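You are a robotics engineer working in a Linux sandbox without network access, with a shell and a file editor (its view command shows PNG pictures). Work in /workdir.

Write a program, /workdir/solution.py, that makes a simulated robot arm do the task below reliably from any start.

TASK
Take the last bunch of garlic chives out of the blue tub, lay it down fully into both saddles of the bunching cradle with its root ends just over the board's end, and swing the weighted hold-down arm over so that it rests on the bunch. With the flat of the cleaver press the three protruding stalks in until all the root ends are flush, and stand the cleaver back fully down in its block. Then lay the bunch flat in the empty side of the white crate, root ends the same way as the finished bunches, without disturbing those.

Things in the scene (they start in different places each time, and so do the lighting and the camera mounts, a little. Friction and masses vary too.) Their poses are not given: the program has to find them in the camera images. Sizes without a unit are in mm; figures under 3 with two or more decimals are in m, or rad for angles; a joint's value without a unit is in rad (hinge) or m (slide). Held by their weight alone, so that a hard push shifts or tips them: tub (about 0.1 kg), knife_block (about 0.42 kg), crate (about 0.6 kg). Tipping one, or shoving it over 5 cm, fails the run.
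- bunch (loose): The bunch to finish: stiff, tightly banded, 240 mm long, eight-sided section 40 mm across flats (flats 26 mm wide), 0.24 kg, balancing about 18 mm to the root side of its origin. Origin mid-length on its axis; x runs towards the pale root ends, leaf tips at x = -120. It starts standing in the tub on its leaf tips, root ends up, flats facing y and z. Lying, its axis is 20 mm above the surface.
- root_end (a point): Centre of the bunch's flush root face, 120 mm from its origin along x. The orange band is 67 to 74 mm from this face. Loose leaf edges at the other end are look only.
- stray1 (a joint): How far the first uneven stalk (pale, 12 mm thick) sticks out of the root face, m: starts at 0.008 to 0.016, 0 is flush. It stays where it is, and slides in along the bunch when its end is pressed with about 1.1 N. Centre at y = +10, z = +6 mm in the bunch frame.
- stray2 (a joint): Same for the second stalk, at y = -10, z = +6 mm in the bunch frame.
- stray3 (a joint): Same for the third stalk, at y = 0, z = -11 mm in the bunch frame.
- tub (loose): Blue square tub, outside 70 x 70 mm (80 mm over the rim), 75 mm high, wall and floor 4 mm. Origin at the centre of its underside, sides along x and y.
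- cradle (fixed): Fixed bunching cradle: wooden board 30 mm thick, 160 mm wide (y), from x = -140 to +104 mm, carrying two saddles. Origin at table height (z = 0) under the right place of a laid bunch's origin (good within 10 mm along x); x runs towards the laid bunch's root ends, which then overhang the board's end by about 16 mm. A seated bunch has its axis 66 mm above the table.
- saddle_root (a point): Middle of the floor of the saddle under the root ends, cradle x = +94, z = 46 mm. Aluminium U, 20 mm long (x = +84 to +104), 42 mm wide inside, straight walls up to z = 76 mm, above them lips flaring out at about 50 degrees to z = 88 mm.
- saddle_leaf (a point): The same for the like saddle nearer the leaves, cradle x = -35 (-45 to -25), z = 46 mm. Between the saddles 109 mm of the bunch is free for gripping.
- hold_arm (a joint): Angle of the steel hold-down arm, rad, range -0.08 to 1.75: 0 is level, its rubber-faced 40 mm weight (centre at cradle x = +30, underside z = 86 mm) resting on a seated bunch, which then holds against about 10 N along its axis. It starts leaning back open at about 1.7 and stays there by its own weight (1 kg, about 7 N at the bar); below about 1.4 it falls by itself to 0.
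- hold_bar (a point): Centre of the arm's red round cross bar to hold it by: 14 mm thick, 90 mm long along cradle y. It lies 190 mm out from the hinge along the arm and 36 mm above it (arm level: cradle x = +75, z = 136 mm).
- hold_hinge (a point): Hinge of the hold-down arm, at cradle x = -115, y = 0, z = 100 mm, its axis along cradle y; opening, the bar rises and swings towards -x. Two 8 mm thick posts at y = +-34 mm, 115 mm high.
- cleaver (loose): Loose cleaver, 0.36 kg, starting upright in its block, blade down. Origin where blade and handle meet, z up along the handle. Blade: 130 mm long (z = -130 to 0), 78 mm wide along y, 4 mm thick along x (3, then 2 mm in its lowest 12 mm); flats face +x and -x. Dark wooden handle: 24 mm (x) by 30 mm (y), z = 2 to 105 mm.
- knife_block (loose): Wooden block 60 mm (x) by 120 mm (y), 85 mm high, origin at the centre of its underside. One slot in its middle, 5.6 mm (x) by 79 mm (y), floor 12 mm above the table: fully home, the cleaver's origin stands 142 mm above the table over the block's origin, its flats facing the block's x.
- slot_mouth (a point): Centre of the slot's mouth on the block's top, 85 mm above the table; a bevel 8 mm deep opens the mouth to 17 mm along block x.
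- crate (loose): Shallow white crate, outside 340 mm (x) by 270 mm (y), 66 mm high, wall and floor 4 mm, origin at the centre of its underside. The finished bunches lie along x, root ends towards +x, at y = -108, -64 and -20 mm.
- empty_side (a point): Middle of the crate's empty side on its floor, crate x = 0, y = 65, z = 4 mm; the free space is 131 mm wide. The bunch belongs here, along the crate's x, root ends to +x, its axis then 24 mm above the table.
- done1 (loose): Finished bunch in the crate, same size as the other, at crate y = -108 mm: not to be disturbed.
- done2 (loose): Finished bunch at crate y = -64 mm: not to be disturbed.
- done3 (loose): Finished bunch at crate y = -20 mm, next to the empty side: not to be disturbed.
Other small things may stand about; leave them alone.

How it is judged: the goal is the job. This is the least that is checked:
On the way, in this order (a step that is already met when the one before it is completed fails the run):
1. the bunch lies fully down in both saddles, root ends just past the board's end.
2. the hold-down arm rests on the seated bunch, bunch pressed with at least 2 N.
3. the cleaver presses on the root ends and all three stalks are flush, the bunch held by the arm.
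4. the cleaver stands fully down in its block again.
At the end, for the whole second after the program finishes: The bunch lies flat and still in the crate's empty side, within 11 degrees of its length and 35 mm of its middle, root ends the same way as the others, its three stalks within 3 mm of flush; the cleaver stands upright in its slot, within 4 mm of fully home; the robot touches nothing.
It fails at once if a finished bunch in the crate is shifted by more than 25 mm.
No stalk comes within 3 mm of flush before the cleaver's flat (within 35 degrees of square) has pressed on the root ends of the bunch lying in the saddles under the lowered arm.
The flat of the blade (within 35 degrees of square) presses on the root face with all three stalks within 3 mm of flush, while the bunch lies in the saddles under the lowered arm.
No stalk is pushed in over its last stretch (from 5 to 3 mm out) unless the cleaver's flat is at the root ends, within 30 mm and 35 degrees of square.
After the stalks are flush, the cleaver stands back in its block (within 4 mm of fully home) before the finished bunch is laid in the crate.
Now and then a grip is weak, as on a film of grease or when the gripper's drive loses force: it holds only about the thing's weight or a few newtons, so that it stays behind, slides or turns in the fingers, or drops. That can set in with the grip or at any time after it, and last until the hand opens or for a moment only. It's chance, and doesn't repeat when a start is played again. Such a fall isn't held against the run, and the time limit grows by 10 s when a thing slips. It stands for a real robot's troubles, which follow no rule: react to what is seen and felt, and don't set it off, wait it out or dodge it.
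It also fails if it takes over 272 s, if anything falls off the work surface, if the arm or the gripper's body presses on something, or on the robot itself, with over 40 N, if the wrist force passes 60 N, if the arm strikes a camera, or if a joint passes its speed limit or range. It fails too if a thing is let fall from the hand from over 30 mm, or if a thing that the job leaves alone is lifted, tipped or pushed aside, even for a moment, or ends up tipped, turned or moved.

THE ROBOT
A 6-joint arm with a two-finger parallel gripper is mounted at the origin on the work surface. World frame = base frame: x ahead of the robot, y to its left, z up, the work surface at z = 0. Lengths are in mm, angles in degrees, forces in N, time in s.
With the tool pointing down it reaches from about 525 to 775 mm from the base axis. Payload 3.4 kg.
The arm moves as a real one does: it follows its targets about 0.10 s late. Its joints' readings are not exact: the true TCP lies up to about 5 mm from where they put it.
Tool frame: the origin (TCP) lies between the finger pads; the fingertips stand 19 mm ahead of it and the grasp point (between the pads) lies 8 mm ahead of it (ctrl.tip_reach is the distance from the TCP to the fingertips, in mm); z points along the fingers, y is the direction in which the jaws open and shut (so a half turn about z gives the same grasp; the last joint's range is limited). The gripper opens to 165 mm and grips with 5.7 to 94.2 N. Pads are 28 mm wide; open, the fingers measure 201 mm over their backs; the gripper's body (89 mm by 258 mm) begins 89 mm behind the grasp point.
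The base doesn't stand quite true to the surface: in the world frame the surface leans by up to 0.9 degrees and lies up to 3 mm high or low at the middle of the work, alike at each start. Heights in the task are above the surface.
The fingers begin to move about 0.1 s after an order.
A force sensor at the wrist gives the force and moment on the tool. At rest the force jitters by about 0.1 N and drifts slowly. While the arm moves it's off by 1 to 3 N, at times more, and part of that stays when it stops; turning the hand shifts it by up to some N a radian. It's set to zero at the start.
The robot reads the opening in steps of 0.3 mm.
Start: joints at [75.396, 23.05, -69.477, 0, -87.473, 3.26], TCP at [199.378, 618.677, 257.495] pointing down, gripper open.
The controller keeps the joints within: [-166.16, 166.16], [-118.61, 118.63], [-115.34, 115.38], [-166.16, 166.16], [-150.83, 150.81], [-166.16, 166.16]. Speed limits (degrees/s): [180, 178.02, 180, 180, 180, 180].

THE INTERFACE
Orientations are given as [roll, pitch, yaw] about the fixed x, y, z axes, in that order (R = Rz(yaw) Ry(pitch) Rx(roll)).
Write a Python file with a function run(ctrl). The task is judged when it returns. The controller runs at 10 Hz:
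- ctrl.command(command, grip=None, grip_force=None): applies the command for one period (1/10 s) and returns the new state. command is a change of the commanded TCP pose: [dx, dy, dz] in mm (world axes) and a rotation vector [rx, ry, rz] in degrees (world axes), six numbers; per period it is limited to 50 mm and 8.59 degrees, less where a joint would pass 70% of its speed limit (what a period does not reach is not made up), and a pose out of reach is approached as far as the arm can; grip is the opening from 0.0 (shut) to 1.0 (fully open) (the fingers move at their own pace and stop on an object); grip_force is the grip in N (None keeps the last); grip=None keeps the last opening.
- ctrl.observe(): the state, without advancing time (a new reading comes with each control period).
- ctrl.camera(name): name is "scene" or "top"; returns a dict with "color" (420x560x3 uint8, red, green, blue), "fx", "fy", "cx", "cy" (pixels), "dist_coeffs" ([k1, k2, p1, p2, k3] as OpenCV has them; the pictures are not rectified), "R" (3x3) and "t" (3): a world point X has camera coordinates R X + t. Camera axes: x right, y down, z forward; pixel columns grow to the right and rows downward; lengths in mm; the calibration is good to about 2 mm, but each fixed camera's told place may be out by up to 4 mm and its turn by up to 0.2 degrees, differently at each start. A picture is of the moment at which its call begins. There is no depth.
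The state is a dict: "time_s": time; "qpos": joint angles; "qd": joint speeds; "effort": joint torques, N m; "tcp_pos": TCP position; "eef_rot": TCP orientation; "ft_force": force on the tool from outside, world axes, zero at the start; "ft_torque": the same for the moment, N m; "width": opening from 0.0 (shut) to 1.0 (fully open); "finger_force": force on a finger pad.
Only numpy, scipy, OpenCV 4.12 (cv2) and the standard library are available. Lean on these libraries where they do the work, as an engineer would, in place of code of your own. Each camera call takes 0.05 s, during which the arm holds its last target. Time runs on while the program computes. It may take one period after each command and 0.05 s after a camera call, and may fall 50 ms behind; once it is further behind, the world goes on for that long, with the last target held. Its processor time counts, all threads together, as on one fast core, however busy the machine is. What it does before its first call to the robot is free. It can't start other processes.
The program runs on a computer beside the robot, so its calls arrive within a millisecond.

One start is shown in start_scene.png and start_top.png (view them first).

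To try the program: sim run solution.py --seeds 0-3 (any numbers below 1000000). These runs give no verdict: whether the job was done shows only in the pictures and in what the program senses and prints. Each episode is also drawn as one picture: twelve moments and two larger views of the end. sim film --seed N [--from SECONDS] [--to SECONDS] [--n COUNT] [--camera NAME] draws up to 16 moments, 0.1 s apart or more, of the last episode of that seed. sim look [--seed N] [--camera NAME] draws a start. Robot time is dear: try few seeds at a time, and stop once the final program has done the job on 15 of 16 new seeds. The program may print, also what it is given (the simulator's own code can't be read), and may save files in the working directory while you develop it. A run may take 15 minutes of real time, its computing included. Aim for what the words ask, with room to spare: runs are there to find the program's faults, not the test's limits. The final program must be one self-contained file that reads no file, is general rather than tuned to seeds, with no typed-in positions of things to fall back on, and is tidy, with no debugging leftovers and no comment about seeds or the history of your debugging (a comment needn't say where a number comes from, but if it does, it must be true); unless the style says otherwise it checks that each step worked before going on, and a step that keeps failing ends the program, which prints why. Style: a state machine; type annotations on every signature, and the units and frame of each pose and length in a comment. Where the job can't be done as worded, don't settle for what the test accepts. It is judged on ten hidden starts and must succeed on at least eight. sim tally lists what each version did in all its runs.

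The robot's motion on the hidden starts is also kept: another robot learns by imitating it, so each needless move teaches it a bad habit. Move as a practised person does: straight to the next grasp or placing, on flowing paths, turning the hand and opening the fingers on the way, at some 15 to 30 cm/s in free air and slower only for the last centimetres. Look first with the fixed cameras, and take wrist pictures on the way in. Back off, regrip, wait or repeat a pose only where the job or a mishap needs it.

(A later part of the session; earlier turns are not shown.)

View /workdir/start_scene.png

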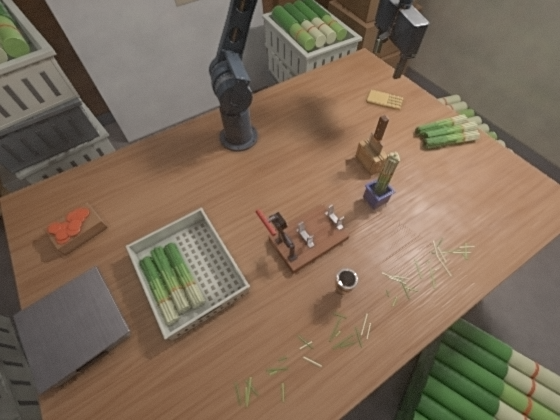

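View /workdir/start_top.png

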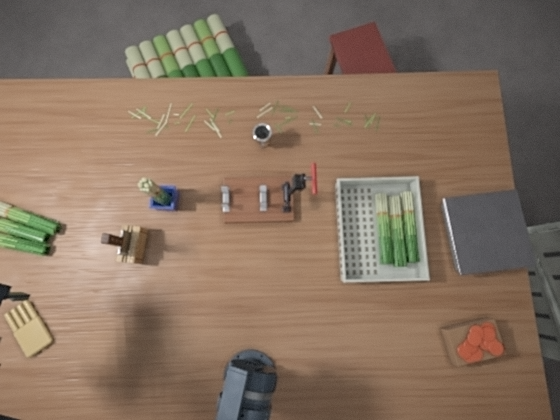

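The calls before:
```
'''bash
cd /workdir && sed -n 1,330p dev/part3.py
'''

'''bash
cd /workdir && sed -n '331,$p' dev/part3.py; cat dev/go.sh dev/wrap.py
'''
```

```text


# ---------------------------------------------------------------- moving

NO_AXES = np.zeros((0, 3))
SENSOR = -212 * Z  # where the wrist sensor takes its moments, TCP frame, mm
BUMP = 42.0  # N at the wrist at which any move is broken off


def excess(value: Array, threshold: float) -> Array:
    """The part of a value beyond +-threshold."""
    return value - np.clip(value, -threshold, threshold)


class Robot:
    """The arm and gripper: smooth moves, guarded moves and grips."""

    def __init__(self, ctrl: Any) -> None:
        self.ctrl = ctrl
        self.state = ctrl.observe()
        self.goal = link_poses(START_JOINTS)[-1]  # commanded TCP, world frame, mm
        self.speed = 0.0  # mm/s at the end of the last move
        self.order, self.squeeze = FULL_OPENING, 30.0  # ordered opening (mm) and grip force (N)
        self.held_width: float | None = None  # mm, while something should be in the hand
        self.rest_force, self.rest_torque = np.zeros((2, 3))  # readings that count as no contact, world axes

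    @property
    def tcp(self) -> Pose:
        """Measured TCP, world frame, mm."""
        return link_poses(self.state["qpos"])[-1]

    @property
    def opening(self) -> float:
        """Measured opening, mm."""
        return self.state["width"] * FULL_OPENING

    @property
    def firm(self) -> bool:
        """Whether the fingers press about as hard as ordered."""
        return self.state["finger_force"] > 0.6 * self.squeeze

    @property
    def force(self) -> Array:
        """Force on the tool since the last tare, world axes, N."""
        return self.state["ft_force"] - self.rest_force

    def moment(self, point: Array) -> Array:
        """Moment on the tool since the last tare about a world point (mm), world axes, N m."""
        lever = transform(self.tcp, [SENSOR])[0] - point
        return self.state["ft_torque"] - self.rest_torque + np.cross(lever / 1000, self.force)

    def tare(self) -> None:
        self.rest_force, self.rest_torque = np.array(self.state["ft_force"]), np.array(self.state["ft_torque"])

    def step(self, goal: Pose) -> None:
        """Spend one period moving to a world TCP pose, watching the grip and the wrist force."""
        before = np.linalg.norm(self.force)
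        command = np.concatenate(difference(self.goal, goal))
        self.state = self.ctrl.command(command, grip=self.order / FULL_OPENING, grip_force=self.squeeze)
        self.goal = goal
        if self.held_width is not None and self.opening < self.held_width - 6:
            raise Mishap("the thing slipped out of the fingers")
        if before <= BUMP < np.linalg.norm(self.force):
            self.step(self.tcp)
            raise Mishap("the hand bumped into something")

    def give(self, axes: Array, threshold: float = 1.5, gain: float = 0.09) -> Array:
        """Move (world frame, mm) that eases the force beyond a threshold (N) along world axes; gain in mm/N."""
        return np.clip(gain * excess(axes @ self.force, threshold), -1.5, 1.5) @ axes

    def glide(self, legs: Sequence[Leg], end_speed: float = 0.0, soft: Array = NO_AXES,
              until: Callable[[], bool] | None = None) -> None:
        """Follow the legs, yielding along the `soft` world axes, and end at a speed in mm/s.

        `until` is asked after each period and cuts the move short.
        """
        eased, path, self.speed = np.zeros(3), schedule(self.goal, legs, self.speed, end_speed), 0.0
        for goal in path:
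            eased = 0.8 * eased + self.give(soft, 3.0, 0.045)
            self.step(shifted(goal, eased))
            if until and until():
                return
        self.speed = end_speed

    def descend(self, legs: Sequence[Leg], end_speed: float, soft: Array = NO_AXES) -> None:
        """Glide down along the legs, stopping early on a contact; if there is none, the sensor is left tared."""
        self.tare()
        self.glide(legs, end_speed, soft, lambda: self.force @ UP > 10)
        if self.force @ UP <= 10:
            self.tare()

    def feel(self, direction: Array, quick: float, most: float, stop_force: float, soft: Array = NO_AXES,
             contact: Array | None = None) -> bool:
        """Creep along a world direction; whether something pushes back with stop_force (N) within `most` mm.

        It goes slowest around `quick` mm. The hand yields along the `soft` world axes. If the world point of
        contact (mm) is known, the push is taken from the moment, which is far less noisy than the force.
        """
        def resisted() -> bool:
            if contact is None:
                return -self.force @ direction > stop_force
            sensor = transform(self.tcp, [SENSOR])[0]
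            lever = np.cross(direction, contact - sensor) / 1000
            return self.moment(sensor) @ lever / (lever @ lever) > stop_force

        way, self.speed = 0.0, 0.0
        while True:
            if resisted():
                self.step(self.goal)
                if resisted():
                    return True
            if way >= most:
                return False
            stride = float(np.clip(max(0.5 * (quick - way), 0.3 * (way - quick - 10)), 1.0, 3.0))
            self.step(shifted(self.goal, stride * direction + self.give(soft)))
            way += stride

    def set_down(self, expected: float, stop_force: float, soft: Array = NO_AXES) -> None:
        """Lower the load until it is borne with a force in N, which should be after about `expected` mm."""
        if not self.feel(-UP, expected, expected + 70, stop_force, soft):
            raise Mishap("nothing bears the load")

    def sink(self, depth: float, across: Array, pivot: Array) -> None:
        """Work the load `depth` mm down a funnel, yielding along a world axis and about an upright through a pivot."""
        way, self.speed = 0.0, 0.0
        for _ in range(35):
            if way >= depth:
                return
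            stride = float(np.clip(0.45 * (depth - way), 1.0, 3.0))
            if self.force @ UP > 4:
                stride = min(stride, 0.05 * (10 - self.force @ UP))
            turn = np.clip(0.7 * excess(self.moment(pivot) @ UP, 0.12), -0.4, 0.4)
            twisted = make_pose(pivot, turn * UP) @ make_pose(-pivot) @ self.goal
            self.step(shifted(twisted, self.give(across[None]) - stride * UP))
            way += stride

    def close(self, width: float, squeeze: float) -> None:
        """Grip a thing about `width` mm wide with a force in N, letting the hand centre itself on it."""
        self.order, self.squeeze, self.speed = 0.0, squeeze, 0.0
        self.tare()
        jaws = self.goal[:3, 1]
        for count in range(15):
            before = self.opening
            pulled = (self.tcp - self.goal)[:3, 3] @ jaws if self.firm else 0.0
            self.step(shifted(self.goal, pulled * jaws))
            if count > 1 and before - self.opening < 0.7:
                break
        debug("close", self.opening, self.state["finger_force"], self.force)
        if not width - 3 < self.opening < width + 9:
            raise Mishap(f"the fingers closed on {self.opening:.0f} mm instead of {width:.0f} mm")
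        if not self.firm:
            raise Mishap("the grip is weak")
        self.held_width = width

    def settle(self) -> bool:
        """Stand still for a moment; whether the hand then still holds its thing."""
        width, self.held_width, self.speed = self.held_width, None, 0.0
        for _ in range(3):
            self.step(self.goal)
        if width is not None and self.opening > 8:
            self.held_width = min(width, self.opening)
        return self.held_width is not None

    def release(self, spread: float) -> None:
        """Open the fingers by `spread` mm and wait until they are off the thing."""
        free = min(self.opening + 8, FULL_OPENING - 1)
        self.order, self.held_width, self.speed = min(self.opening + spread, FULL_OPENING), None, 0.0
        for _ in range(20):
            self.step(self.goal)
            if self.opening > free:
                return
        raise Abort("the fingers do not open")


LINK_POINTS = {index: skin(shape.solids, 50) for index, shape in LINK_SHAPES.items()}  # link frames, mm
PALM_POINTS = skin([PALM], 22)  # TCP frame, mm
HAND_POINTS = np.r_[PALM_POINTS, skin([BRACKET, WRIST], 18), lattice((-20, 20), range(-110, 111, 22), [-81])]
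FOREARM_ROOM = 60.0  # mm that the palm keeps from the forearm's axis
RISES = sorted(lattice(*[(0, 60, 130, 220, 330, 460)] * 2), key=np.linalg.norm)  # mm, at either end of an arc


def room(poses: Pose, extra: Array, obstacles: Sequence[Body]) -> float:
    """Least distance (mm) of the arm, the palm and extra TCP-frame points from obstacles at world TCP poses.

    It is negative if the robot cannot take up one of the poses.
    """
    joints = solve_joints(poses)
    if not (np.abs(joints) < JOINT_LIMITS - 2).all():
        return -1.0
    links = link_poses(joints)
    palm = transform(inverse(links[2]) @ poses, PALM_POINTS)
    if (np.hypot(palm[..., 0], palm[..., 1]) < FOREARM_ROOM).any():
        return -1.0
    points = [transform(links[index], local) for index, local in LINK_POINTS.items()]
    return clearance(np.concatenate(points + [transform(poses, np.r_[HAND_POINTS, extra])], axis=1), obstacles)


def finger_points(opening: float, spacing: float = 13.0) -> Array:
    """Points `spacing` mm apart on the fingers at an opening, TCP frame, mm."""
    return skin(finger_boxes(opening), spacing)


def arc(start: Pose, end: Pose, rises: Array) -> Pose:
    """World TCP poses on a cubic curve that leaves its start upwards and comes down to its end, by `rises` (mm)."""
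    share = np.linspace(0, 1, 25)[:, None]
    eased = share * share * (3 - 2 * share)
    first, last = solve_joints(np.array([start, end]))
    poses = link_poses(first + eased * (last - first))[-1]
    poses[:, :3, 3] = start[:3, 3] + eased * (end - start)[:3, 3]
    poses[:, :3, 3] += 3 * share * (1 - share) * ((1 - share) * rises[0] + share * rises[1]) * UP
    return poses


def route(start: Pose, end: Pose, extra: Array, obstacles: Sequence[Body], rising: bool = True) -> list[Leg]:
    """Legs of the lowest arc between world TCP poses that keeps the robot and extra TCP-frame points clear.

    The arc starts upwards if the hand is already `rising`. There are no legs if no arc is clear.
    """
    margin = min(22.0, 0.8 * room(np.array([start, end]), extra, obstacles))
    for rises in RISES if margin >= 0 else ():
        poses = arc(start, end, rises + min(55.0, 0.3 * distance(start, end)) * np.array([rising, 1]))
        clear = all(room(some, extra, obstacles) >= margin for some in (poses[2::4], poses))
        if clear and reachable(solve_joints(poses)):
            return [Leg(pose) for pose in poses[1:]]
    return []


class Sight(NamedTuple):
    """What the cameras showed at one moment."""
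    views: list[View]
    robot: list[list[Body]]  # the robot's bodies as each view caught them; the last is the gripper

    def from_hand(self) -> list[View]:
        """The views as if all had caught the gripper where the last one did."""
        views = [copy.copy(view) for view in self.views]
        for view, bodies in zip(views, self.robot):
            view.extrinsics = view.extrinsics @ bodies[-1].pose @ inverse(self.robot[-1][-1].pose)
        return views


class Eyes:
    """The two fixed cameras, kept in line with the robot by sighting the gripper."""

    NAMES = ("top", "scene")

    def __init__(self, ctrl: Any) -> None:
        self.ctrl = ctrl
        self.first = [View(ctrl.camera(name)) for name in self.NAMES]
        self.backdrops: list[Array] = []  # how green each pixel is without the bunch
        self.fixes: list[list[tuple[Array, Array, float]]] = [[], []]  # world point (mm), shift (pixels), weight

    def survey(self) -> dict[str, Sighting]:
        """Find the things in the first pictures, and note what else is green in them."""
        sightings = find_things(self.first)
        for view in self.first:
            backdrop = cv2.dilate(view.greenness.clip(0), np.ones((5, 5)))
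            ends = view.project(transform(sightings["bunch"].pose, [-120 * X, 110 * X])).round().astype(int)
            self.backdrops.append(cv2.line(backdrop, *map(tuple, ends.tolist()), 0, 26))
        return sightings

    def shift(self, index: int, point: Array) -> Array:
        """Pixels by which things near a world point (mm) appear off their projection in a camera."""
        if not self.fixes[index]:
            return np.zeros(2)
        points, shifts, weights = map(np.array, zip(*self.fixes[index]))
        return np.average(shifts, 0, weights / (1 + (np.linalg.norm(points - point, axis=1) / 200) ** 4))

    def look(self, obstacles: Sequence[Body]) -> Sight:
        """Take fresh pictures and line them up on the gripper."""
        shots = [(self.ctrl.observe(), self.ctrl.camera(name)) for name in self.NAMES]
        sight = Sight([View(shot) for _, shot in shots],
                      [robot_bodies(state["qpos"], state["width"] * FULL_OPENING) for state, _ in shots])
        for index, (view, bodies) in enumerate(zip(*sight)):
            view.greenness -= self.backdrops[index]
            self.take_fix(index, view, bodies[-1], [*bodies[:-1], *obstacles])
        return sight

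    def take_fix(self, index: int, view: View, hand: Body, others: Sequence[Body]) -> None:
        """Shift a camera's view so that the gripper falls where it is seen, and remember that shift."""
        middle = transform(hand.pose, [hand.shape.middle])[0]
        view.shift = self.shift(index, middle)
        line = view.outline(hand, others)
        pixels = view.project(transform(hand.pose, line.points))

        def score(offsets: Array, soft: bool) -> Array:
            return view.contrast(pixels + offsets[:, None], line.tints, soft)

        offset, strength = climb(score, [4, 4], 9, 4)
        if strength > 1 and len(line.tints) > 25:
            view.shift = view.shift + offset
            self.fixes[index].append((middle, view.shift, len(line.tints) * strength))
        debug("fix", self.NAMES[index], middle, view.shift, strength, len(line.tints))

    def corrected(self, sighting: Sighting) -> Pose:
        """World pose of a thing from its first sighting and what is known of the cameras by now."""
        moves = [view.level_move(sighting.middle, sighting.shifts[index] - self.shift(index, sighting.middle))
                 for index, view in enumerate(self.first)]
        debug("  corrected", *moves)
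        return shifted(sighting.pose, np.mean(moves, axis=0))


# ---------------------------------------------------------------- the job

class Grasp(NamedTuple):
    """One way to hold a thing."""
    turn: Pose  # a turn that leaves the thing looking the same, in its frame
    grip: Pose  # TCP in the frame of the thing so turned, mm
    width: float  # mm between the pads
    cost: float  # how awkward it is, in degrees of joint travel


def grip_at(point: Vector, tilt: float, spin: float) -> Pose:
    """TCP in a thing's frame (mm): grasp point on a point, fingers along -z tilted about y, then spun; degrees."""
    return make_pose(point, tilt * Y) @ make_pose(turn=180 * X) @ make_pose(-8 * Z, spin * Z)


def bunch_grasps(rolls: Iterable[float], places: Iterable[float], tilts: Iterable[float], best: float) -> list[Grasp]:
    """Grasps across two flats, at places along the bunch (mm); rolls, tilts and the best tilt in degrees."""
    return [Grasp(make_pose(turn=roll * X), grip_at(place * X, tilt, spin), 40,
                  15 * abs((roll + 45) % 90 - 45) + abs(place - 18) + 2 * abs(tilt - best))
            for roll, place, tilt, spin in lattice(rolls, places, tilts, (0, 180))]


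# The standing bunch is held at a slant, so that the hand leans as little as it can both at the tub and the cradle.
STANDING_GRASPS = bunch_grasps(lattice(range(0, 360, 90), (0, -9, 9)).sum(axis=1), (18, 3), (20, 27, 34, 40, 46), 27)
LYING_GRASPS = bunch_grasps([0], (18, 3, 36, -15, -33), (0, 15, -15, 30, -30, 45, -45), 0)
PRESSING_GRASPS = [Grasp(make_pose(turn=turn * Z), grip_at(40 * Z, 0, spin), 24, 0)
                   for turn, spin in lattice((0, 180), (90, -90))]
RESCUE_GRASPS = [Grasp(make_pose(turn=turn * Z), grip_at([4 * side, 0, place], side * tilt, spin), 30,
                       abs(tilt - 52) + place / 2)
```

```text
                 for turn, side, place, tilt, spin
                 in lattice((0, 180), (1, -1), (36, 60, 84), (10, 25, 40, 52, 65, 90, 115), (0, 180))]

SLIDE = 24.0  # mm that the bunch slides along the saddles on its way in and out, as its tips lie under the hinge
BAR_LENGTH = 90.0  # mm
SPREAD = 36.0  # mm by which the fingers open beyond a thing's width
BUNCH_SQUEEZE, BAR_SQUEEZE, CLEAVER_SQUEEZE = 45.0, 14.0, 80.0  # N
SLOT_SQUEEZE = 30.0  # N, light enough for the slot to turn the blade upright in the fingers
PRESS_FORCE = 6.0  # N, between what moves the three stalks and what moves the held-down bunch
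LOOKOUT = (18.0, -61.0, 0.0, -101.0)  # joints 2 to 5 with the hand high and pointing down, degrees
MAX_TRIES = 7


class State(Enum):
    SURVEY = auto()
    TAKE_BUNCH = auto()
    SEAT_BUNCH = auto()
    LOWER_ARM = auto()
    TAKE_CLEAVER = auto()
    PRESS_STALKS = auto()
    SHEATHE_CLEAVER = auto()
    RAISE_ARM = auto()
    PACK_BUNCH = auto()
    LAY_ASIDE = auto()
    RECOVER = auto()
    DONE = auto()


class Job:
    """The state machine. Each state has a method of its name that does the step, checks it and names the next."""

    def __init__(self, ctrl: Any) -> None:
        self.robot, self.eyes = Robot(ctrl), Eyes(ctrl)
        self.sightings: dict[str, Sighting] = {}  # of the things not yet touched
        self.poses: dict[str, Pose] = {}  # world frame, mm
        self.arm_angle = OPEN_ANGLE  # degrees
        self.flush = False  # whether the stalks have been pressed in
        self.handled = ""  # name of the thing that is in the hand, or whose place is in doubt
        self.grip = np.eye(4)  # TCP in the frame of that thing, mm
        self.exit: list[Leg] = []  # takes the hand clear of its last place at the start of the next move

    def run(self) -> None:
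        """Go through the states until the job is done or a step keeps failing."""
        state, tries, trouble = State.SURVEY, Counter(), ""
        while state is not State.DONE:
            debug("==", state.name)
            tries[state] += 1
            if tries[state] > MAX_TRIES:
                raise Abort(f"{state.name} was tried {MAX_TRIES} times; the last trouble was that {trouble}")
            try:
                state = getattr(self, state.name.lower())()
            except Mishap as mishap:
                print(f"{state.name}: {mishap}")
                state, trouble = State.RECOVER, str(mishap)

    # What is known of the scene.

    def bunch_at(self, name: str, place: Pose, tolerance: Vector, angle: float) -> bool:
        """Whether the bunch is within a tolerance (mm) and an angle (degrees) of a place in a thing's frame."""
        offset = inverse(self.poses[name] @ place) @ self.poses["bunch"]
        return bool((np.abs(offset[:3, 3]) < tolerance).all() and offset[0, 0] > np.cos(np.radians(angle)))

    @property
    def seated(self) -> bool:
        return self.bunch_at("cradle", SEATED, (7, 6, 6), 5)

    @property
    def packed(self) -> bool:
        return self.bunch_at("crate", PACKED, (26, 26, 12), 7)

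    @property
    def sheathed(self) -> bool:
        return bool(np.linalg.norm(relative(self.poses["block"] @ SHEATHED, self.poses["cleaver"])) < 8)

    @property
    def askew(self) -> bool:
        """Whether the bunch is held by its corners, and so would not go down into the saddles."""
        return self.handled == "bunch" and not self.flush and self.robot.opening > 42.2

    def next_step(self) -> State:
        """What remains to be done, now that the hand is empty and no thing's place is in doubt."""
        self.handled = ""
        if not self.sheathed:
            return State.TAKE_CLEAVER
        if self.flush and self.packed:
            return State.DONE
        if self.flush or not self.seated:
            return State.TAKE_BUNCH if self.arm_angle > 90 else State.RAISE_ARM
        return State.TAKE_CLEAVER if self.arm_angle == 0 else State.LOWER_ARM

    def destination(self, name: str) -> Pose:
        """World pose at which the bunch or the cleaver is to be set down next."""
        if name == "cleaver":
            return self.poses["block"] @ SHEATHED
        return self.poses["crate"] @ PACKED if self.flush else self.poses["cradle"] @ make_pose(SLIDE * X) @ SEATED

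    def placing_step(self) -> State:
        """What to do with the thing in the hand: put it where it belongs, if the grip allows that."""
        name = self.handled
        if self.askew or self.space(name, self.destination(name) @ self.grip, self.robot.opening) < 4:
            return State.LAY_ASIDE
        if name == "cleaver":
            return State.SHEATHE_CLEAVER
        return State.PACK_BUNCH if self.flush else State.SEAT_BUNCH

    def obstacles(self, but: str = "") -> list[Body]:
        """All things but the named one."""
        bodies = [Body(shape, self.poses[name]) for name, shape in SHAPES.items() if name != but]
        return bodies + [Body(HOLD_ARM, self.poses["cradle"] @ hold_arm_pose(self.arm_angle))]

    def look(self, held: str = "") -> Sight:
        """Take pictures, and with them improve the poses of the things not yet touched."""
        sight = self.eyes.look(self.obstacles(held))
        self.poses.update({name: self.eyes.corrected(sighting) for name, sighting in self.sightings.items()})
        return sight

    def see_slip(self, name: str) -> bool:
        """Look whether the held thing has slid or turned between the pads, and if so, note how it is held now."""
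        sight = self.look(name)
        views, robot = sight.from_hand(), sight.robot[-1]
        held, jaws = robot[-1].pose @ inverse(self.grip), robot[-1].pose[:3, 1]
        pivot = transform(robot[-1].pose, [8 * Z])[0]
        along = held[:3, 0] if name == "bunch" else held[:3, 2]
        upright, (top, scene) = along @ UP > 0.7, views
        if name == "cleaver":  # the hand hides it from the top camera
            rate, doubt = edge_score([scene], Body(CLEAVER, held), robot + self.obstacles(name)), 0.25
        elif upright:
            rate, doubt = root_face_score(top), 0.3
        else:
            rate, doubt = edge_score(views, Body(BUNCH, held), robot), 0.12

        def moved(offsets: Array) -> Pose:
            slide = offsets[:, :1] * along + offsets[:, 1:2] * np.cross(jaws, along)
            return make_pose(pivot + slide, offsets[:, 2:] * jaws) @ shifted(held, -pivot)

        def score(offsets: Array, soft: bool) -> Array:
            return rate(moved(offsets), soft) - 0.005 * np.abs(offsets[:, 1:]).sum(axis=1)  # a plain slide is likeliest

        _, unmoved = climb(score, [3, 3, 2], 3, 3)
        if upright:  # it can only slide down
            offset, best = climb(score, [36, 3, 3], (19, 3, 3), 4, centre=[-36, 0, 0])
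        else:
            offset, best = climb(score, [60, 16, 40], (25, 5, 17), 4)
        slipped = best > unmoved + doubt and bool((np.abs(offset) > [13, 12, 9]).any())
        if name == "bunch" and not slipped and best > 2 and abs(offset[0]) > 5:  # its tips show plainly
            slipped, offset = True, offset * [1, 0, 0]
        debug("inhand", name, "%.2f +%.2f" % (unmoved, best - unmoved), offset, slipped, held=(name, self.grip, self.obstacles(name)))
        if slipped:
            self.grip = inverse(moved(offset[None])[0]) @ robot[-1].pose
        return slipped

    def see_bunch(self, slack: float) -> None:
        """Look at the bunch where it was laid, and note if it lies more than `slack` mm off along its length."""
        views, meant = self.look().views, self.poses["bunch"]
        along = band_offset(views, meant, 45)
        seen = meant @ make_pose(along * X)
        debug("see_bunch", "%.2f" % bunch_score(views)(seen[None], False)[0], along)
        if bunch_score(views)(seen[None], False)[0] < 0.12:
            self.handled = "bunch"
            raise Mishap("the bunch is not where it was laid")
        if abs(along) > slack:
            self.poses["bunch"] = seen

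    def see_shove(self, sight: Sight, name: str) -> None:
        """Note if a thing that stands loose on the surface has clearly been pushed off its place."""
        body, others = Body(SHAPES[name], self.poses[name]), sight.robot[-1] + self.obstacles(name)
        unmoved, fit = fit_level(sight.views, body, others, 3, 2, 3), fit_level(sight.views, body, others, 24, 12, 9)
        debug("see_shove", name, "%.2f +%.2f" % (unmoved.score, fit.score - unmoved.score), *difference(body.pose, fit.pose))
        if fit.score > unmoved.score + 0.25:
            self.sightings.pop(name, None)
            self.poses[name] = fit.pose
            if name == "block" and self.handled != "cleaver":
                self.sightings.pop("cleaver", None)
                self.poses["cleaver"] = fit.pose @ SHEATHED

    def see_arm(self, sight: Sight) -> None:
        """Note whether the hold-down arm is down or open, from where its red bar shows."""
        angles = np.array([0, OPEN_ANGLE])
        points = transform(self.poses["cradle"] @ hold_arm_pose(angles), HOLD_ARM.patches[0][1])
        red = np.mean([view.loosened().colour_at("red", points).mean(axis=1) for view in sight.views], axis=0)
        debug("see_arm", 100 * red)
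        if red.max() < 0.15:
            raise Mishap("the hold-down arm's bar is not to be seen")
        self.arm_angle = angles[red.argmax()]

    # Ways and grasps.

    def way_to(self, end: Pose, extra: Array, held: str = "") -> list[Leg]:
        """Legs from here to a world TCP pose, with extra TCP-frame points kept clear; none if there is no way."""
        start = self.exit[-1].goal if self.exit else self.robot.goal
        legs = route(start, end, extra, self.obstacles(held), rising=bool(self.exit))
        return legs and self.exit + legs

    def reach(self, end: Pose, opening: float, end_speed: float = 70.0) -> None:
        """Bring the empty hand to a world TCP pose at a speed in mm/s, setting its opening (mm) on the way."""
        robot = self.robot
        legs = self.way_to(end, finger_points(opening))
        if not legs:
            raise Mishap("there is no clear way for the hand")
        start, free = robot.goal, distance(robot.goal, self.exit[-1].goal) if self.exit else 0.0

        def open_when_free() -> bool:
            if distance(start, robot.tcp) >= 0.9 * free:
                robot.order = opening
            return False

        self.exit = []
        robot.tare()
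        robot.glide(legs, end_speed, until=open_when_free)

    def stand_aside(self, spots: Array) -> None:
        """Take the empty hand to the nearest lookout from which it hides little around world points (mm)."""
        robot = self.robot
        here = solve_joints(robot.goal[None])[0]
        points = (spots[:, None] + lattice(*[range(-150, 151, 50)] * 2, [30])).reshape(-1, 3)
        lookouts = [np.r_[turn, LOOKOUT, here[5]] for turn in range(-75, 76, 10)]

        def cost(joints: Array) -> float:
            bodies = robot_bodies(joints, robot.opening)
            return abs(joints[0] - here[0]) + 5 * sum(hidden(points, view.eye, bodies).sum() for view in self.eyes.first)

        self.reach(link_poses(min(lookouts, key=cost))[-1], robot.order, 0.0)

    def load_points(self, name: str, grip: Pose, width: float) -> Array:
        """Points on the fingers and on a thing held with a grip and width, TCP frame, mm."""
        return np.r_[finger_points(width), transform(inverse(grip), skin(SHAPES[name].solids, 20))]

    def carry(self, name: str, end: Pose) -> None:
        """Bring the held thing to a world pose, and make up for it if it has slipped on the way."""
        for _ in range(3):
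            legs = self.way_to(end @ self.grip, self.load_points(name, self.grip, self.robot.opening), name)
            if not legs:
                raise Mishap(f"there is no clear way for the {name}")
            self.exit = []
            self.robot.glide(legs, 50.0)
            if not self.see_slip(name):
                return
            if self.space(name, self.destination(name) @ self.grip, self.robot.opening) < 10:
                raise Mishap(f"the {name} has slipped too far in the fingers")
        raise Mishap(f"the {name} keeps slipping")

    def space(self, name: str, tcp: Pose, opening: float) -> float:
        """Room (mm) that arm and hand have at a world TCP pose with the named thing; negative if the fingers touch."""
        others = self.obstacles(name)
        if clearance(transform(tcp, finger_points(opening, 5)), others) < 0.5:
            return -1.0
        return room(tcp[None], NO_AXES, others)

    def options(self, name: str, pose: Pose, grasps: Sequence[Grasp], target: Pose | None) -> list[tuple[Grasp, float]]:
        """Grasps and openings (mm), the handiest first, for a thing at a world pose that is to go to another one."""
        grips, others = np.array([grasp.grip for grasp in grasps]), self.obstacles(name)
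        picks = pose @ np.array([grasp.turn for grasp in grasps]) @ grips
        places = picks if target is None else target @ grips
        joints = np.stack([solve_joints(poses) for poses in np.broadcast_arrays(self.robot.goal, picks, places)], 1)
        costs = np.linalg.norm(np.diff(joints, axis=1), axis=2).sum(axis=1) + [grasp.cost for grasp in grasps]
        costs[~(np.abs(joints) < JOINT_LIMITS - 2).all(axis=(1, 2))] = np.inf
        found: list[tuple[float, int, float]] = []
        for index in np.argsort(costs)[:np.isfinite(costs).sum()]:
            if len(found) > 5 and costs[index] > min(found)[0]:
                break
            pick, width = picks[index], grasps[index].width
            spaces = np.array([room(np.array([pick, raised(pick, 65)]), NO_AXES, others),
                               self.space(name, places[index], width)])
            if spaces.min() < 8 or clearance(transform(pick, HAND_POINTS), [Body(SHAPES[name], pose)]) < 6:
                continue
            shut, narrow, wide = (clearance(transform(pick, finger_points(width + spread, 5)), others)
                                  for spread in (0, SPREAD / 2, SPREAD))
            spread, fingers = (SPREAD, min(shut, wide)) if wide > min(narrow, 6) - 1 else (SPREAD / 2, min(shut, narrow))
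            if fingers > 0.5:
                cramp = 0.4 * ((30 - spaces).clip(0) ** 2).sum() + 8 * max(12 - fingers, 0) + 3 * (SPREAD - spread)
                found.append((costs[index] + cramp, index, width + spread))
        return [(grasps[index], opening) for _, index, opening in sorted(found)]

    def choose(self, name: str, grasps: Sequence[Grasp], lift: float, target: Pose) -> tuple[Grasp, float]:
        """The grasp and opening (mm) to lift a thing by `lift` mm and bring it to a world pose, or at least lift it."""
        for goal in (target, None):
            for grasp, opening in self.options(name, self.poses[name], grasps, goal)[:8]:
                pick, load = self.poses[name] @ grasp.turn @ grasp.grip, self.load_points(name, grasp.grip, grasp.width)
                onward = goal is None or route(raised(pick, lift), raised(goal @ grasp.grip, 60), load, self.obstacles(name))
< truncated lines 280-345 >
..., 3]) < 190 and robot.force @ UP > 10

        legs = [Leg(pose, min(45 * count, 135)) for count, pose in enumerate(path[1:], 1)]
        robot.glide(legs, end_speed, np.eye(3), landed)

    # The states.

    def survey(self) -> State:
        self.sightings = self.eyes.survey()
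        self.poses = {name: sighting.pose for name, sighting in self.sightings.items()}
        return State.TAKE_BUNCH

    def take_bunch(self) -> State:
        """Take the bunch from wherever it is: the tub, the saddles, or where it has fallen."""
        cradle, target = self.poses["cradle"], self.destination("bunch")
        standing, slide = self.poses["bunch"][2, 0] > 0.7, np.zeros(3)
        if self.bunch_at("cradle", SEATED, (40, 10, 14), 10):
            slide = max(SLIDE - relative(cradle, self.poses["bunch"])[0], 0) * cradle[:3, 0] + 1.5 * UP
        rise = 100 if standing else 65
        self.grasp("bunch", STANDING_GRASPS if standing else LYING_GRASPS, rise, target, BUNCH_SQUEEZE)
        self.lift("bunch", rise, 160 if standing else 110, slide)
        return self.placing_step()

    def seat_bunch(self) -> State:
        """Lower the bunch between the saddles' lips short of its place, and slide its tips under the hinge."""
        robot = self.robot
        self.carry("bunch", self.poses["cradle"] @ make_pose([SLIDE, 0, 58]) @ SEATED)
        cradle = self.poses["cradle"]
        robot.descend([Leg(cradle @ make_pose([SLIDE, 0, 32]) @ SEATED @ self.grip, CAREFUL)], 30.0)
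        robot.sink(27, cradle[:3, 1], transform(cradle, [30 * X])[0])
        along, _, above = relative(cradle @ SEATED, robot.tcp @ inverse(self.grip))
        debug("sunk", *difference(SEATED, inverse(cradle) @ robot.tcp @ inverse(self.grip)), robot.force)
        if above < 11:
            robot.glide([Leg(shifted(robot.goal, -along * cradle[:3, 0]), 55)], soft=cradle[:3, 1:3].T)
        robot.set_down(5, 3, cradle[:3, 1][None])
        self.poses["bunch"] = robot.tcp @ inverse(self.grip)
        along, across, above = relative(cradle @ SEATED, self.poses["bunch"])
        debug("slid", along, across, above, robot.force)
        robot.release(SPREAD)
        self.exit = [Leg(raised(robot.goal, 50), FAST, 25)]
        if -9 < above < 6:
            self.sightings.pop("cradle", None)
            self.poses["cradle"] = cradle @ make_pose(across * Y)
            self.poses["bunch"] = self.poses["cradle"] @ make_pose(along * X) @ SEATED
        if not self.seated:
            raise Mishap("the bunch does not lie in the saddles as it should")
        return self.next_step()

    def lower_arm(self) -> State:
        """Swing the hold-down arm over and set it down on the bunch."""
        robot, cradle = self.robot, self.poses["cradle"]
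        path = self.approach_bar(0.8)
        self.see_bunch(5)
        if not self.seated:
            self.exit = [Leg(raised(robot.goal, 5))]
            raise Mishap("the bunch has not stayed in its place in the saddles")
        self.swing_bar(path, 20.0)
        rests = robot.feel(cradle[:3, :3] @ unit([BAR[2], 0, -BAR[0]]), 3, 16, -1.0)
        above = relative(cradle @ hold_arm_pose(0) @ make_pose(BAR), robot.tcp)[2] - 4
        debug("lowered", rests, above, robot.force)
        robot.release(26)
        self.arm_angle, self.exit = 0.0, [Leg(raised(robot.goal, 40), FAST, 15)]
        if rests and above > 7:
            self.arm_angle, self.handled = np.degrees(above / BAR[0]), ""
            self.poses["bunch"] = raised(self.poses["bunch"], above)
            raise Mishap("the bunch is not fully down under the hold-down arm")
        if not rests or above < -7:
            raise Mishap("the hold-down arm did not come to rest level")
        return self.next_step()

    def blade_at(self, gap: float, rise: float = 0) -> Pose:
        """World pose of the cleaver with its flat `gap` mm from the root face, raised by `rise` mm."""
        root_face = relative(self.poses["cradle"], self.poses["bunch"])[0] + 120
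        return self.poses["cradle"] @ make_pose([root_face + 2 + gap, 0, 162 + rise])

    def take_cleaver(self) -> State:
        """Draw the cleaver from its block for pressing, or pick it up where it has fallen to put it back."""
        robot = self.robot
        if not self.sheathed:
            self.grasp("cleaver", RESCUE_GRASPS, 65, self.destination("cleaver"), CLEAVER_SQUEEZE)
            self.lift("cleaver", 65, 120)
            return self.placing_step()
        self.grasp("cleaver", PRESSING_GRASPS, SLOT_DEPTH + 24, self.blade_at(0), CLEAVER_SQUEEZE)
        self.sightings.pop("block", None)
        self.lift("cleaver", SLOT_DEPTH + 24, 75)
        # The loose block follows the blade, so the slot is where the blade leaves it, on the side away from any rubbing.
        cleaver = robot.tcp @ inverse(self.grip)
        rub = robot.moment(transform(robot.tcp, [SENSOR])[0]) @ cleaver[:3, 0]
        block = cleaver @ make_pose(np.clip(2 * rub, -0.45, 0.45) * Y) @ inverse(SHEATHED)
        self.poses["block"] = raised(block, -height(block[:3, 3]))
        debug("drawn", rub * 100)
        return State.PRESS_STALKS

    def press_stalks(self) -> State:
        """Push the flat of the blade along the bunch until, past the give of the stalks, it meets the root face."""
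        robot, inwards = self.robot, -self.poses["cradle"][:3, 0]
        self.carry("cleaver", self.blade_at(32, 50))
        if not robot.firm:
            raise Mishap("the grip has become too weak for pressing")
        robot.descend([Leg(self.blade_at(30) @ self.grip, 120, 20), Leg(self.blade_at(24) @ self.grip, 40)], 25.0)
        stopped = robot.feel(inwards, 22, 34, PRESS_FORCE, contact=transform(self.poses["bunch"], [120 * X])[0])
        gap = relative(self.blade_at(0), robot.tcp @ inverse(self.grip))[0]
        debug("pressed", stopped, gap, robot.force @ inwards)
        self.exit = [Leg(self.blade_at(22) @ self.grip, 120, 15), Leg(self.blade_at(26, 50) @ self.grip, 200, 20)]
        if not stopped or gap > 7:
            raise Mishap("the blade did not meet the root face")
        self.flush, self.poses["bunch"] = True, shifted(self.poses["bunch"], -gap * inwards)
        return State.SHEATHE_CLEAVER

    def sheathe_cleaver(self) -> State:
        """Enter the blade in the slot, slide it home and let go."""
        robot, home = self.robot, self.poses["block"] @ SHEATHED
        self.carry("cleaver", raised(home, SLOT_DEPTH + 26))
        robot.squeeze = SLOT_SQUEEZE
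        robot.descend([Leg(raised(home, SLOT_DEPTH + 10) @ self.grip, 60)], 30.0)
        if robot.feel(-UP, 26, 23, 5):
            self.find_slot()
        left = relative(home, robot.goal @ inverse(self.grip))[2]
        debug("entered", left, robot.force)
        robot.speed = 30.0
        robot.descend([Leg(raised(robot.goal, 14 - left), 110)], 30.0, home[:3, :2].T)
        robot.set_down(13, 4)
        cleaver = robot.tcp @ inverse(self.grip)
        above = relative(home, cleaver)[2]
        debug("home", above, robot.force)
        if above > 25:
            raise Mishap("the cleaver sticks in the slot")
        robot.release(SPREAD)
        self.poses["cleaver"] = raised(cleaver, -above)
        self.poses["block"] = self.poses["cleaver"] @ inverse(SHEATHED)
        self.exit = [Leg(raised(robot.goal, 85), FAST, 15)]
        if abs(above) > 7:
            raise Mishap("the cleaver may not be fully home")
        return self.next_step()

    def find_slot(self) -> None:
        """With a corner of the blade caught on the block, slide along the slot until the blade drops in."""
        robot = self.robot
        start = robot.tcp @ inverse(self.grip)
        corner = np.sign(robot.moment(transform(start, [-130 * Z])[0]) @ start[:3, 0])
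        debug("caught", corner, robot.moment(transform(start, [-130 * Z])[0]) @ start[:3, 0] * 100, robot.force)
        for stride in -corner * np.repeat([0.4, -0.5, 0.6, -0.6], [10, 16, 26, 40]):
            robot.step(shifted(robot.goal, stride * start[:3, 1] - np.clip(0.1 * (4 - robot.force @ UP), -0.5, 1) * UP))
            if relative(start, robot.tcp @ inverse(self.grip))[2] < -4:
                return
        raise Mishap("the blade does not find the slot")

    def raise_arm(self) -> State:
        """Swing the hold-down arm back until it leans open, and let go."""
        robot = self.robot
        self.swing_bar(self.approach_bar(OPEN_ANGLE - 2), 0.0)
        robot.release(26)
        self.arm_angle, self.exit = OPEN_ANGLE, [Leg(raised(robot.goal, 35), FAST, 15)]
        return self.next_step()

    def pack_bunch(self) -> State:
        """Lay the bunch in the crate's empty side, draw back and look at the result."""
        robot = self.robot
        self.carry("bunch", raised(self.poses["crate"] @ PACKED, 75))
        robot.descend([Leg(raised(self.poses["crate"] @ PACKED, 20) @ self.grip, 150)], 30.0)
        robot.set_down(20, 3)
        self.poses["bunch"] = robot.tcp @ inverse(self.grip)
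        debug("packed", relative(self.poses["crate"] @ PACKED, self.poses["bunch"]))
        robot.release(24)
        robot.glide([Leg(raised(robot.goal, 100))])
        self.see_bunch(22)
        if not self.packed:
            raise Mishap("the bunch does not lie in the crate as it should")
        return self.next_step()

    def free_place(self, name: str, grip: Pose) -> Pose:
        """The nearest world pose on the bare surface where a thing can be laid with a grip, and then gripped well."""
        rests = [make_pose(20 * Z)] if name == "bunch" else cleaver_lying(FLAT) @ make_pose(turn=[0 * Z, 180 * Z])
        poses = np.concatenate([PLACES_AND_YAWS[::2] @ rest for rest in rests])
        poses = poses[(np.abs(solve_joints(poses @ grip)) < JOINT_LIMITS - 5).all(axis=1)]
        points, grasps = skin(SHAPES[name].solids, 20), LYING_GRASPS if name == "bunch" else RESCUE_GRASPS
        load, others = self.load_points(name, self.grip, self.robot.opening), self.obstacles(name)
        for pose in poses[np.argsort(distance(self.robot.goal, poses @ grip))]:
            if (self.eyes.first[0].colour_at("wood", transform(pose[None], points * [1.1, 2, 1.1])).min() > 0.5
                    and clearance(transform(raised(pose, 30), points), others) > 25
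                    and self.space(name, raised(pose, 15) @ grip, self.robot.opening + 16) > 25
                    and self.options(name, pose, grasps, self.destination(name))
                    and self.way_to(raised(pose, 50) @ grip, load, name)):
                return pose
        raise Abort(f"the {name} is held badly, and there is nowhere to lay it down")

    def lay_aside(self) -> State:
        """Lay a badly held thing on the bare surface, and have it looked at before it is taken again."""
        robot, name = self.robot, self.handled
        grip = make_pose(turn=18 * X) @ self.grip if self.askew else self.grip  # rolled, it settles on a flat
        place = self.free_place(name, grip)
        legs = self.way_to(raised(place, 50) @ grip, self.load_points(name, self.grip, robot.opening), name)
        self.exit = []
        robot.glide(legs, 50.0)
        robot.descend([Leg(raised(place, 25) @ grip, CAREFUL)], 30.0)
        robot.set_down(22, 3)
        robot.release(16)
        self.poses[name] = place
        return State.RECOVER

    def recover(self) -> State:
        """Try again with what is still in the hand, or else stand aside and find out how things lie."""
        robot, name = self.robot, self.handled
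        if robot.settle() and name != "arm":
            lowest = height(transform(robot.tcp @ inverse(self.grip), skin(SHAPES[name].solids, 50))).min()
            self.exit = self.exit or [Leg(raised(robot.goal, max(110 - lowest, 5)), CAREFUL, 10)]
            return self.placing_step()
        if not robot.order:
            robot.release(SPREAD)
        self.exit = self.exit or [Leg(raised(robot.goal, 85), 150, 15)]
        if not name:
            return self.next_step()
        home = self.poses["block"] @ SHEATHED
        spots = np.array([robot.goal, home if name == "cleaver" else self.poses["bunch"]])[:, :3, 3]
        spots -= np.outer(height(spots), UP)
        self.stand_aside(spots)
        sight = self.look(name)
        for index, view in enumerate(sight.views):
            view.shift = self.eyes.shift(index, spots[0])
        for loose in ("tub", "block", "crate"):
            self.see_shove(sight, loose)
        others = sight.robot[-1] + self.obstacles(name)
        if name == "arm":
            self.see_arm(sight)
        elif name == "bunch":
            self.poses[name] = search_bunch(sight.views, self.poses[name], self.poses["cradle"] @ SEATED, others)
        else:
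            self.poses[name] = search_cleaver(sight.views, self.poses["block"] @ SHEATHED, spots[0], others)
        return self.next_step()


def debug(*items: Any, **more: Any) -> None:
    pass


def run(ctrl: Any) -> None:
    """Do the job, or print why it cannot be done."""
    try:
        Job(ctrl).run()
    except Abort as reason:
        print(f"Stopped: {reason}")
#!/bin/bash
cd /workdir; cat dev/core.py dev/part2.py dev/part3.py > dev/lib.py; cat dev/lib.py dev/wrap.py > dev/try.py; echo "FAULTS=${2:-dict()}" >> dev/try.py; sim run dev/try.py --seeds $1

# ---- dev wrapper
import pickle as _pk, os as _os, traceback as _tb, time as _time
np.set_printoptions(precision=1,suppress=True,linewidth=200)
_N=Counter(); _S=["",0,0]; _run=run; _LOG=[]; _T=[0.0]
def debug(*a,**k):
    if k: _LOG.append(('obj',_T[0],{n:(v[0],v[1],[(next((m for m,s in SHAPES.items() if s is b.shape),'arm'),b.pose) for b in v[2]]) for n,v in k.items()}))
    if a[0]=='==': _N[a[1]]+=1; _S[:]=[a[1]+str(_N[a[1]]),0,0]
    if a[0]=='close': _S[2]+=1; _S[1]=0
    t=' '.join(('%.1f'%x if isinstance(x,float) else str(x)) for x in a); _LOG.append(('msg',_T[0],t))
    if not t.startswith(('fix','option','  ')): print('%5.1f'%_T[0],t)
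class _C:
    def __init__(s,c): s.c=c; s.tip_reach=c.tip_reach
    def observe(s): return s.c.observe()
    def command(s,cmd,grip=None,grip_force=None):
        _S[1]+=1
        for (state,closed,k0,k1,width,force) in FAULTS.get('%d'%(abs(_LOG[0][3]['t'][0])*1000),[]):
            if _S[0]==state and _S[2]==closed and k0<=_S[1]<k1:
                if _S[1]==k0: print('%5.1f'%_T[0],'STAGED FAULT',state)
                if width: grip=width/165
                if force: grip_force=force
        r=s.c.command(cmd,grip=grip,grip_force=grip_force); _T[0]=r['time_s']; _LOG.append(('cmd',np.array(cmd),grip,r)); return r
    def camera(s,n):
        st=s.c.observe(); r=s.c.camera(n); _LOG.append(('cam',n,st,r)); return r
def run(ctrl):
    try: _run(_C(ctrl))
    except Exception: print(_tb.format_exc())
    finally:
        key='%d'%(abs(_LOG[0][3]['t'][0])*1000)
        _pk.dump(_LOG,open('/workdir/data/run_%s_%d.pkl'%(key,_time.time()%1e6),'wb')); print('log',key)
```

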